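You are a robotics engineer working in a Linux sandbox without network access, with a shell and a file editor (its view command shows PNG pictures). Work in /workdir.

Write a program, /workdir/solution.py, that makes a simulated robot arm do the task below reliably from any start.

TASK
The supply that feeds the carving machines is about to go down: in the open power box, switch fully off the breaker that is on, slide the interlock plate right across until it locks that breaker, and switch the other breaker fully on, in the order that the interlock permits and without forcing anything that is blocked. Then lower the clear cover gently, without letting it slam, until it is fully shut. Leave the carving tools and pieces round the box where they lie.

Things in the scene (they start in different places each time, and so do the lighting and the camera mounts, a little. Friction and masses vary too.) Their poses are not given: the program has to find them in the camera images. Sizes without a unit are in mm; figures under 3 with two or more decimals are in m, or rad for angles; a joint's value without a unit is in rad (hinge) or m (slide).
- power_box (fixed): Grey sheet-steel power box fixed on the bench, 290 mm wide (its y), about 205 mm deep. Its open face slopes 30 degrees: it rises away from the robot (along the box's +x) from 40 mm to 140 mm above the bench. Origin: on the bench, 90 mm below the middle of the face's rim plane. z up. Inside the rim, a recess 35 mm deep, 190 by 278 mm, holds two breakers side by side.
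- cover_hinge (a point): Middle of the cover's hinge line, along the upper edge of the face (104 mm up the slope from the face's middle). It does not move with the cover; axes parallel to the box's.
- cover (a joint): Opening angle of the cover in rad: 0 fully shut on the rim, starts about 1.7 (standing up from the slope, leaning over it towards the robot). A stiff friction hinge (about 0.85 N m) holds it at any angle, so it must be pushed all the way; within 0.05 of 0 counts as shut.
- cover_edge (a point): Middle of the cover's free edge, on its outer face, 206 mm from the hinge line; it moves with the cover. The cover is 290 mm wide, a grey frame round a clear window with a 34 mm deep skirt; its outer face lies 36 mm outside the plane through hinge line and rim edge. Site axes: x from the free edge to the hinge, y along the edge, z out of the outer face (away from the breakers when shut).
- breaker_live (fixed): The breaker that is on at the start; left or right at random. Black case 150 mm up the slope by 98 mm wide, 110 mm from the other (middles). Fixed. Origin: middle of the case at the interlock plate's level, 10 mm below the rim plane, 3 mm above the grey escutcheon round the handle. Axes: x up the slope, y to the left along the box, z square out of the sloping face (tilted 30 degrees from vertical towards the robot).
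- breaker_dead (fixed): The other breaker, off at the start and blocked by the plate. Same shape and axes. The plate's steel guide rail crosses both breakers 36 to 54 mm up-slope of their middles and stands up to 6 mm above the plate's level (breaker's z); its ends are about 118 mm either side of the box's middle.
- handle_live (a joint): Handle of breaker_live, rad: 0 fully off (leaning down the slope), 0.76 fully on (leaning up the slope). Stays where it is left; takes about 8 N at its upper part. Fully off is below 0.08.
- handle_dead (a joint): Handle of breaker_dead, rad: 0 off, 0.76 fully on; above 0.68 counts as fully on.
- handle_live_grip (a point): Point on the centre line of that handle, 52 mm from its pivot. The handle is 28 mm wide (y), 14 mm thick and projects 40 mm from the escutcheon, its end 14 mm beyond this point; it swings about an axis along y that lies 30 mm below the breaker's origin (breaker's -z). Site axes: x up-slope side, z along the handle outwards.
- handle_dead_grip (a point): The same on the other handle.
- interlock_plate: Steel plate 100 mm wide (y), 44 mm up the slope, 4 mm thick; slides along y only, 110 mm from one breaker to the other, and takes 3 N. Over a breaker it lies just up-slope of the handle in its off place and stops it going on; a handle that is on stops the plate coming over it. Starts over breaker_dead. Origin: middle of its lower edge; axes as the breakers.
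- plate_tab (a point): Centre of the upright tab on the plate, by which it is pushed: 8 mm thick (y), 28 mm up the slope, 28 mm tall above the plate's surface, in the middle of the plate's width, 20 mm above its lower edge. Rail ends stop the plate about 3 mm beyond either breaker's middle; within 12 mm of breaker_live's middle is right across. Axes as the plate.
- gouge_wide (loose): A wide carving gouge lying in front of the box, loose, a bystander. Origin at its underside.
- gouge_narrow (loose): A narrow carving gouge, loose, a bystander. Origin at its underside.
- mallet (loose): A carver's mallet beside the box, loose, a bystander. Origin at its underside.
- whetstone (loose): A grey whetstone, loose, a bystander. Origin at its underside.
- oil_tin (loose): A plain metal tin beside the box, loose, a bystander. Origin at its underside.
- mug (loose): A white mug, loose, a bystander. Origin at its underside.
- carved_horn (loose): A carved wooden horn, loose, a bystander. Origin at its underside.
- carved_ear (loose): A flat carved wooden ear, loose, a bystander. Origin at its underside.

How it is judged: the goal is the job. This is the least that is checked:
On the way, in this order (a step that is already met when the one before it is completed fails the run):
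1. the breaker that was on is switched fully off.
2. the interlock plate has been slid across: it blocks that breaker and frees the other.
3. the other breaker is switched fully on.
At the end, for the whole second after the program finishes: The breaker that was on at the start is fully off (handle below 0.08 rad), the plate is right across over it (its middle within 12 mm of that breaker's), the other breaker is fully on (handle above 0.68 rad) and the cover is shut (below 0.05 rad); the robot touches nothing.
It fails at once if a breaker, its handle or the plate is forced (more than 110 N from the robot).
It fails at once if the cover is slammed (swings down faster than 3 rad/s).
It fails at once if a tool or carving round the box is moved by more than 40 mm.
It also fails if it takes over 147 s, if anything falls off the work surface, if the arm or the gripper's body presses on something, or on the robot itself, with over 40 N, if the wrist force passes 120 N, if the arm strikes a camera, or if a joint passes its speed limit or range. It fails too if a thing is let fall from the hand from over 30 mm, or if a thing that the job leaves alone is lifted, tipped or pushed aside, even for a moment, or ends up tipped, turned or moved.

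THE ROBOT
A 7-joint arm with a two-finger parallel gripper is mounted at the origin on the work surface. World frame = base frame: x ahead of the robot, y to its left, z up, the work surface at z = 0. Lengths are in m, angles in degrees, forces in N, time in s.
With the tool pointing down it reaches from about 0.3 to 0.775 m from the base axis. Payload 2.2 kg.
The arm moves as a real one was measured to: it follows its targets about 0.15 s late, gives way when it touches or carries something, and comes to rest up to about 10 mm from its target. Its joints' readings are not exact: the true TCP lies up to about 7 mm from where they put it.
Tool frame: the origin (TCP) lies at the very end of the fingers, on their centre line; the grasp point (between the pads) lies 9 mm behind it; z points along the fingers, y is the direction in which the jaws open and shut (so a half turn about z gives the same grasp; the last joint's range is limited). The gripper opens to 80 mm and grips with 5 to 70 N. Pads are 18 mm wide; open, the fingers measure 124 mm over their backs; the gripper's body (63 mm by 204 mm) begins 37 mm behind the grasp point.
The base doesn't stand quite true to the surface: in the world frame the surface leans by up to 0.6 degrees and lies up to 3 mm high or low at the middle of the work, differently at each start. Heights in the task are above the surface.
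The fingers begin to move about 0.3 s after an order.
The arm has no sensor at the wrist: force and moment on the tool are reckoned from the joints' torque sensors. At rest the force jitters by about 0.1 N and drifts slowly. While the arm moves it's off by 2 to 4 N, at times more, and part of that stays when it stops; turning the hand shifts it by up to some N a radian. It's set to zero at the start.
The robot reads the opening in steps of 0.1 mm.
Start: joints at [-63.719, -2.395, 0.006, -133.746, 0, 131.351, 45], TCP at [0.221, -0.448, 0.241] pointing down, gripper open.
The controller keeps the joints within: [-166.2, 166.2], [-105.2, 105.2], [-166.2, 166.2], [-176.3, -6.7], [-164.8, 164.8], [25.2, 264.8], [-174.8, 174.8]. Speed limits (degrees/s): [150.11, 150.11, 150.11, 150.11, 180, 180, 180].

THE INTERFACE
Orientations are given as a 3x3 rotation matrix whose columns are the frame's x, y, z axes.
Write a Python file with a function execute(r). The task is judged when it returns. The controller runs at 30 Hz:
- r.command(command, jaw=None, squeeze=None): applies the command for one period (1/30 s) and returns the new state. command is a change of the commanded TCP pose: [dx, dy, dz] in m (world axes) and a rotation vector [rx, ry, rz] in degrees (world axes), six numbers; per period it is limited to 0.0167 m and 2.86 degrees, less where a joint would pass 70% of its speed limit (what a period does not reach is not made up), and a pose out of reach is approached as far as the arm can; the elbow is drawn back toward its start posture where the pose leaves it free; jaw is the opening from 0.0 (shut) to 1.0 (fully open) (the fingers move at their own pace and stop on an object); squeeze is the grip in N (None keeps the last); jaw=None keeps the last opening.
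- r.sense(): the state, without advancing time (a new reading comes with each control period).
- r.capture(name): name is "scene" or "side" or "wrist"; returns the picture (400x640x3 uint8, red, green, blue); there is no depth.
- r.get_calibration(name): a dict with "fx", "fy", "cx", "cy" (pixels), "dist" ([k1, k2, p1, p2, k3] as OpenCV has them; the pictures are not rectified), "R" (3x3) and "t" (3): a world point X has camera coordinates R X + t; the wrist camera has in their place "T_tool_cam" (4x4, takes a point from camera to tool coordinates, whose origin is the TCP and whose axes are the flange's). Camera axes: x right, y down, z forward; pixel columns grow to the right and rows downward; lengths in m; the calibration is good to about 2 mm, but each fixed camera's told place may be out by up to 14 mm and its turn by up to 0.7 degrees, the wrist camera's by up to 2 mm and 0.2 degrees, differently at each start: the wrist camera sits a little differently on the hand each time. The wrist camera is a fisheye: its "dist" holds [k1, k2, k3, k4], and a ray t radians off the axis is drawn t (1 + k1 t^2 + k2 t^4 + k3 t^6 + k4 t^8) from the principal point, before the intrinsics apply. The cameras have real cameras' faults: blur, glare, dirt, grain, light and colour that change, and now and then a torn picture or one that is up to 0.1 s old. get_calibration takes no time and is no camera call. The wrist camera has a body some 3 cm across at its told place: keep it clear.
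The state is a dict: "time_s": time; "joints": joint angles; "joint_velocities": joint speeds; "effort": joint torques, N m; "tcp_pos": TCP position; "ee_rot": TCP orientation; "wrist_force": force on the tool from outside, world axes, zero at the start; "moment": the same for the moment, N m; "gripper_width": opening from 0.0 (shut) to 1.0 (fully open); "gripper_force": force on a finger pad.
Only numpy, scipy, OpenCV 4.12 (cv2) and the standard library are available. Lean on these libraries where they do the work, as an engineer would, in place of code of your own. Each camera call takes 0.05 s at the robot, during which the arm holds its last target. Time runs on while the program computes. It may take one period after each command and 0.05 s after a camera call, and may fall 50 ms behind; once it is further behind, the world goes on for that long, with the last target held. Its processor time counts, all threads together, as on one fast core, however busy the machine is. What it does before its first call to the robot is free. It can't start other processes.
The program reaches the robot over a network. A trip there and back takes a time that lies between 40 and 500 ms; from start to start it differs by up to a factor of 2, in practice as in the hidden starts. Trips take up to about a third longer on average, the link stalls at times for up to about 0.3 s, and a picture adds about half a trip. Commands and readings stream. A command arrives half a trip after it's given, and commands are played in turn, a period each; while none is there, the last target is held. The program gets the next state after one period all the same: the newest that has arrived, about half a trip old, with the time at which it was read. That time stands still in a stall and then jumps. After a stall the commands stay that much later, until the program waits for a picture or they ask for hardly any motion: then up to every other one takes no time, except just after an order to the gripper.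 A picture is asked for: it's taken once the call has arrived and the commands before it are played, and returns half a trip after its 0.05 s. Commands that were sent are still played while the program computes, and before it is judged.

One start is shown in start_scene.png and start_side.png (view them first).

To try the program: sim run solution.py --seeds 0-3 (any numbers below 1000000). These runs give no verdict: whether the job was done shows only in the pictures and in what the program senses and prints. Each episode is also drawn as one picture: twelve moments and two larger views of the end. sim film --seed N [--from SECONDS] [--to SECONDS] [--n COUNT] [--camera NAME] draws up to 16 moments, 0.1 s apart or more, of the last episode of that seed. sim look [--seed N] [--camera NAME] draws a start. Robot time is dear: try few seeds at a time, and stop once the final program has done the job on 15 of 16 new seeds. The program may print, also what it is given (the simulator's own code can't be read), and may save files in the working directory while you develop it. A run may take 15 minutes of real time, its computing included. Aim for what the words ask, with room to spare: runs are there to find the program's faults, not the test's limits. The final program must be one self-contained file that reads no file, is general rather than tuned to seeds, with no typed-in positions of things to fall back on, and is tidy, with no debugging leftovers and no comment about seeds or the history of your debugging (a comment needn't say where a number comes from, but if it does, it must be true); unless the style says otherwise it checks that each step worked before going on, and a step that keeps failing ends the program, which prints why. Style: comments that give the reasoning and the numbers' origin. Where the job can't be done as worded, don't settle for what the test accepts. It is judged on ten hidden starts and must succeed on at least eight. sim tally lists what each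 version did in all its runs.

View /workdir/start_scene.png

View /workdir/start_side.png

```bash
cd /workdir; ls -la; sim --help; sim run --help; sim look --help; sim film --help; nproc; python3 -V
```

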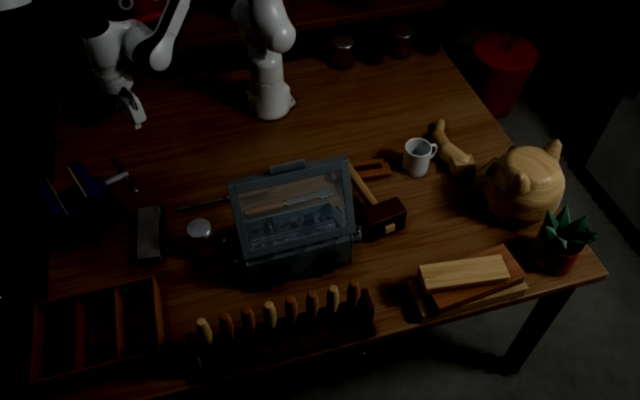

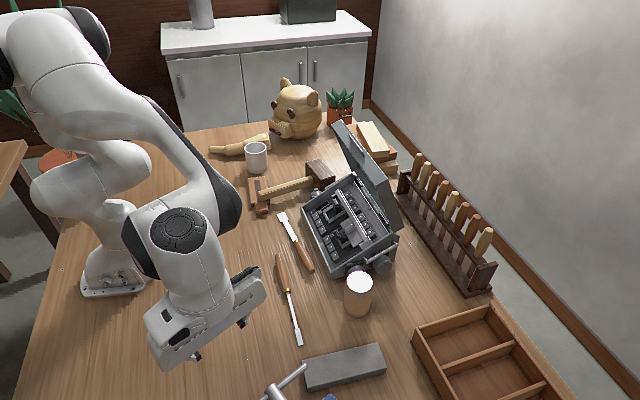

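```text
total 600
drwxr-xr-x  3 agent agent   4096 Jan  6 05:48 .
drwxr-xr-x 23 root  root    4096 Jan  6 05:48 ..
drwxr-xr-x  2 agent agent   4096 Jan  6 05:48 pics
-rw-r--r--  1 agent agent 184128 Jan  1  1970 start_scene.png
-rw-r--r--  1 agent agent 414491 Jan  1  1970 start_side.png
usage: sim [-h] {run,look,film,tally} ...

positional arguments:
  {run,look,film,tally}

options:
  -h, --help            show this help message and exit
usage: sim run [-h] [--seeds SEEDS] [--film] program

positional arguments:
  program

options:
  -h, --help     show this help message and exit
  --seeds SEEDS
  --film
usage: sim look [-h] [--seed SEED] [--camera CAMERA]

options:
  -h, --help       show this help message and exit
  --seed SEED
  --camera CAMERA
usage: sim film [-h] [--seed SEED] [--from START] [--to STOP] [--n N]
                [--camera CAMERA]

options:
  -h, --help       show this help message and exit
  --seed SEED
  --from START
  --to STOP
  --n N
  --camera CAMERA
4
Python 3.13.15
```

```bash
cd /workdir; for s in 1 2 3; do sim look --seed $s; done; sim look --seed 1 --camera wrist; ls pics; sim tally
```

```text
picture: /workdir/pics/look_1.png
picture: /workdir/pics/look_2.png
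picture: /workdir/pics/look_3.png
picture: /workdir/pics/look_4.png
look_1.png
look_2.png
look_3.png
look_4.png
no runs yet
```

View /workdir/pics/look_1.png

View /workdir/pics/look_2.png

View /workdir/pics/look_3.png

View /workdir/pics/look_4.png

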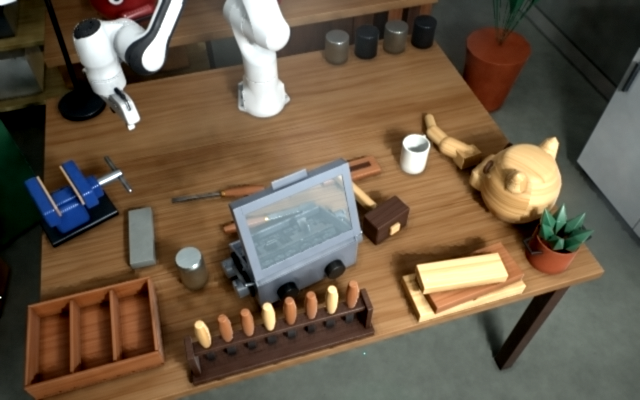

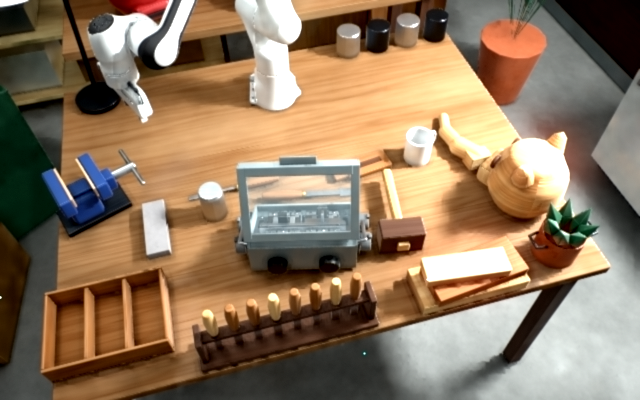

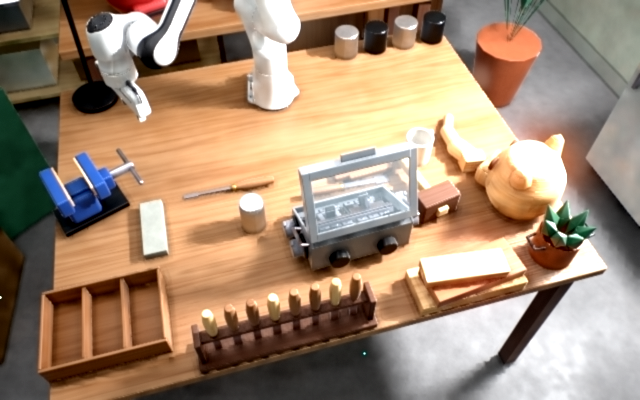

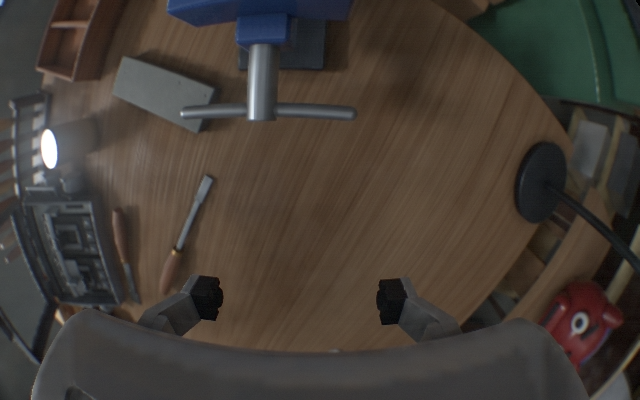

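```bash
mkdir -p /workdir/dev /workdir/data; cd /workdir; cat > dev/p0.py <<'E'
import numpy as np, cv2, pickle, time
from scipy.spatial.transform import Rotation as Ro
np.set_printoptions(precision=4,suppress=True)
def execute(r):
    cal={n:r.get_calibration(n) for n in ('scene','side','wrist')}
    print(cal)
    s=r.sense(); print(s)
    P=np.array(s['tcp_pos']); R=np.array(s['ee_rot'])
    out=[]
    def go(p,Rt,T):
        nonlocal P,R
        n=int(T*30); rv=Ro.from_matrix(Rt@R.T).as_rotvec(degrees=True); d=np.array(p)-P
        w=np.diff((1-np.cos(np.linspace(0,np.pi,n+1)))/2)
        for k in w: r.command(np.r_[d*k,rv*k],jaw=0.0)
        P=np.array(p);R=Rt
        for i in range(30): s=r.command(np.zeros(6))
        im=r.capture('wrist'); s=r.sense()
        print(s['time_s'],np.array(s['tcp_pos'])-P,Ro.from_matrix(np.array(s['ee_rot'])@R.T).as_rotvec(degrees=True),np.array(s['joints']),np.array(s['wrist_force']))
        out.append((im,s))
    def rot(t,yaw=0): return Ro.from_euler('ZY',[yaw,-t],degrees=True).as_matrix()@np.diag([1,-1,-1.])
    sc=r.capture('scene');sd=r.capture('side')
    go([0.33,-0.2,0.33],rot(10,-20),2.5)
    go([0.36,0,0.30],rot(30),2.5)
    go([0.40,0,0.24],rot(35),2)
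    pickle.dump((cal,sc,sd,out),open('data/p0_%d.pkl'%int(time.time()*10),'wb'))
    cv2.imwrite('data/p0.png',np.vstack([o[0] for o in out])[:,:,::-1])
E
sim run dev/p0.py --seeds 2; ls data
```

```text
seed 2: ran (14.44 s)
  peaks (forces smoothed over 0.04 s; joint_speed as a share of its limit): {'wrist_N': 0.49, 'joint_speed': 0.15}
  printed:
    {'scene': {'fx': 535.39, 'fy': 535.39, 'cx': 319.5, 'cy': 199.5, 'dist': array([0., 0., 0., 0., 0.]), 'R': array([[ 0.2622,  0.965 , -0.0016],
           [ 0.758 , -0.207 , -0.6185],
           [-0.5972,  0.161 , -0.7858]]), 't': array([-0.1755, -0.3661,  1.9332])}, 'side': {'fx': 366.35, 'fy': 366.46, 'cx': 321.98, 'cy': 193.03, 'dist': array([-0.0326,  0.0369, -0.0002, -0.0002, -0.0128]), 'R': array([[ 0.9409, -0.3385,  0.0118],
           [-0.2134, -0.6196, -0.7554],
           [ 0.263 ,  0.7082, -0.6552]]), 't': array([-0.5522,  0.2183,  1.0537])}, 'wrist': {'fx': 248.5, 'fy': 248.508, 'cx': 316.248, 'cy': 202.58800000000002, 'dist': array([-0.0245, -0.0006,  0.0028, -0.0015]), 'T_tool_cam': array([[-0.0008, -0.9248, -0.3803,  0.0831],
           [ 1.    , -0.0004, -0.001 ,  0.0083],
           [ 0.0007, -0.3803,  0.9248, -0.0917],
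           [ 0.    ,  0.    ,  0.    ,  1.    ]])}}
    {'time_s': 0.0, 'joints': array([ -63.7158,   -2.4439,    0.0079, -133.9102,   -0.0015,  131.3377,
             45.0006]), 'joint_velocities': array([ 0.0468,  0.0462,  0.0617, -0.0086,  0.062 , -0.0012,  0.0121]), 'effort': array([ -0.1392, -26.8161,  -0.1809,  21.3677,   0.4731,   2.4553,
             0.0374]), 'tcp_pos': array([ 0.221 , -0.4472,  0.2404]), 'ee_rot': array([[ 0.443 , -0.8965, -0.001 ],
           [-0.8965, -0.443 ,  0.002 ],
           [-0.0022,  0.    , -1.    ]]), 'wrist_force': array([0., 0., 0.]), 'moment': array([ 0.0013,  0.0067, -0.0037]), 'gripper_force': 0.0, 'gripper_width': 1.0006211180124223}
    5.1833 [ 0.0041 -0.0031 -0.0025] [ 0.0018 -0.1019 -0.6357] [ -36.9092  -34.3613    4.6384 -152.9486    6.1001  128.3985   29.4023] [ 1.7574 -0.8412  1.0027]
    9.3167 [ 0.0003 -0.0042 -0.0038] [-0.5561  2.05    0.7006] [  -8.8437  -48.605    11.9082 -173.326    17.8228  152.4605   31.6095] [-0.6144 -0.6947  0.6017]
    12.9583 [-0.0054 -0.0011 -0.0018] [-0.0503  1.1492 -0.1807] [  -1.1063  -27.9302    7.8859 -174.8909   22.7195  180.8865   29.3284] [ 0.166  -0.1921  1.7057]
seed 2 drawn, picture: /workdir/pics/film_1_2.png
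1 run
p0.png
p0_17992146242.pkl
```

View /workdir/data/p0.png

View /workdir/pics/film_1_2.png

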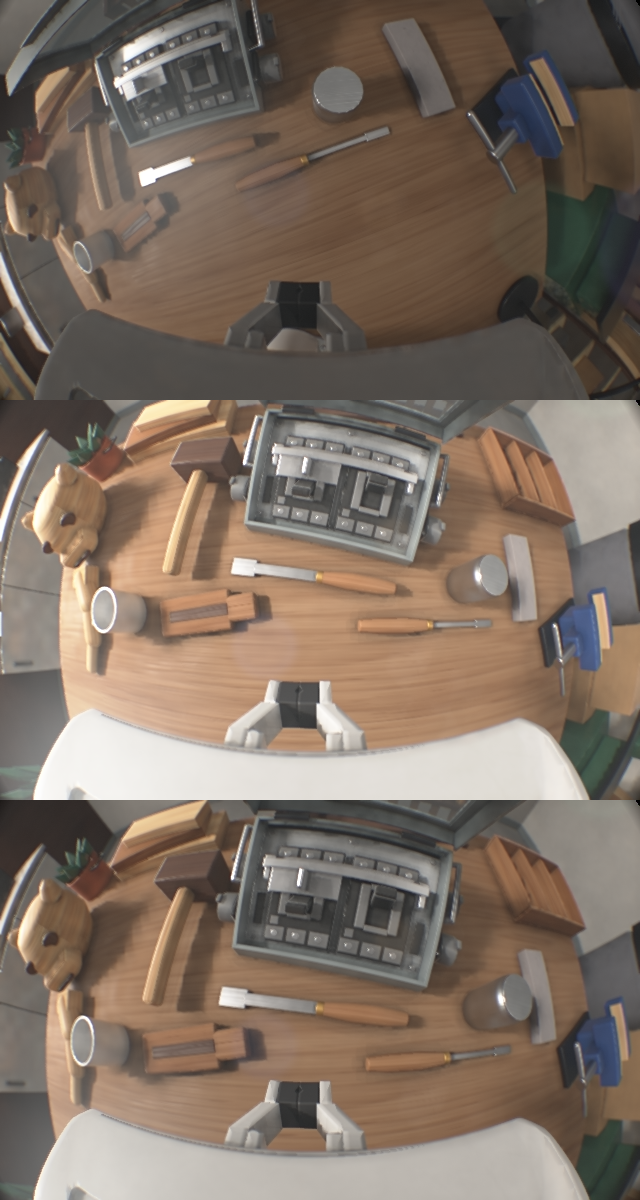

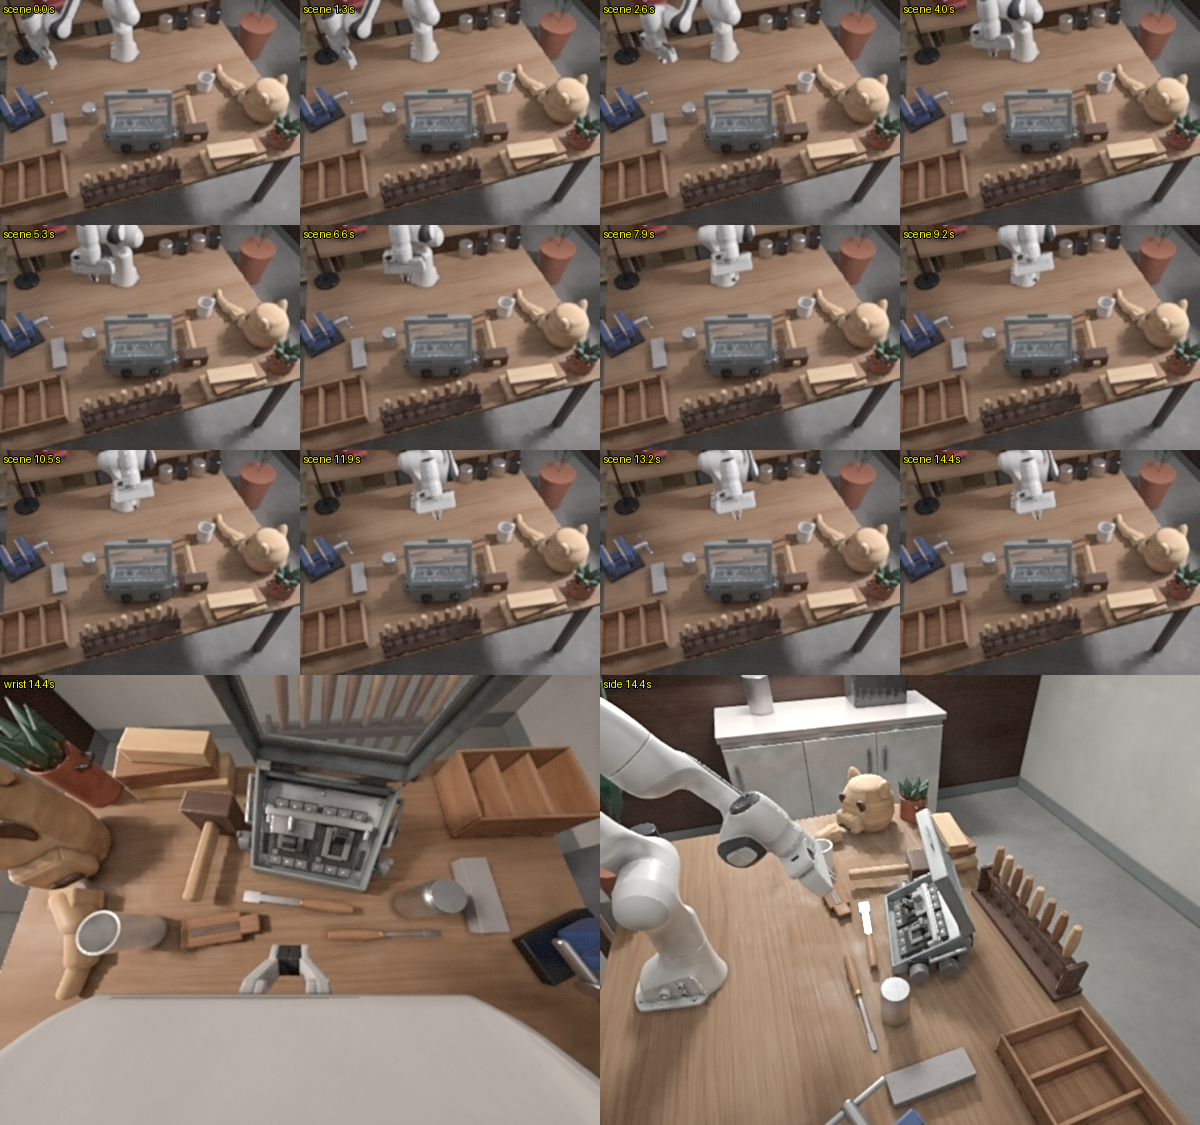

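```bash
cd /workdir; cat > dev/v0.py <<'E'
import numpy as np, cv2, pickle, glob
cal,sc,sd,out=pickle.load(open(glob.glob('data/p0_*.pkl')[0],'rb'))
im=out[2][0]
cv2.imwrite('data/z.png',cv2.resize(im[0:220,200:480,::-1],None,fx=5,fy=5,interpolation=cv2.INTER_CUBIC))
E
python3 dev/v0.py
```

View /workdir/data/z.png

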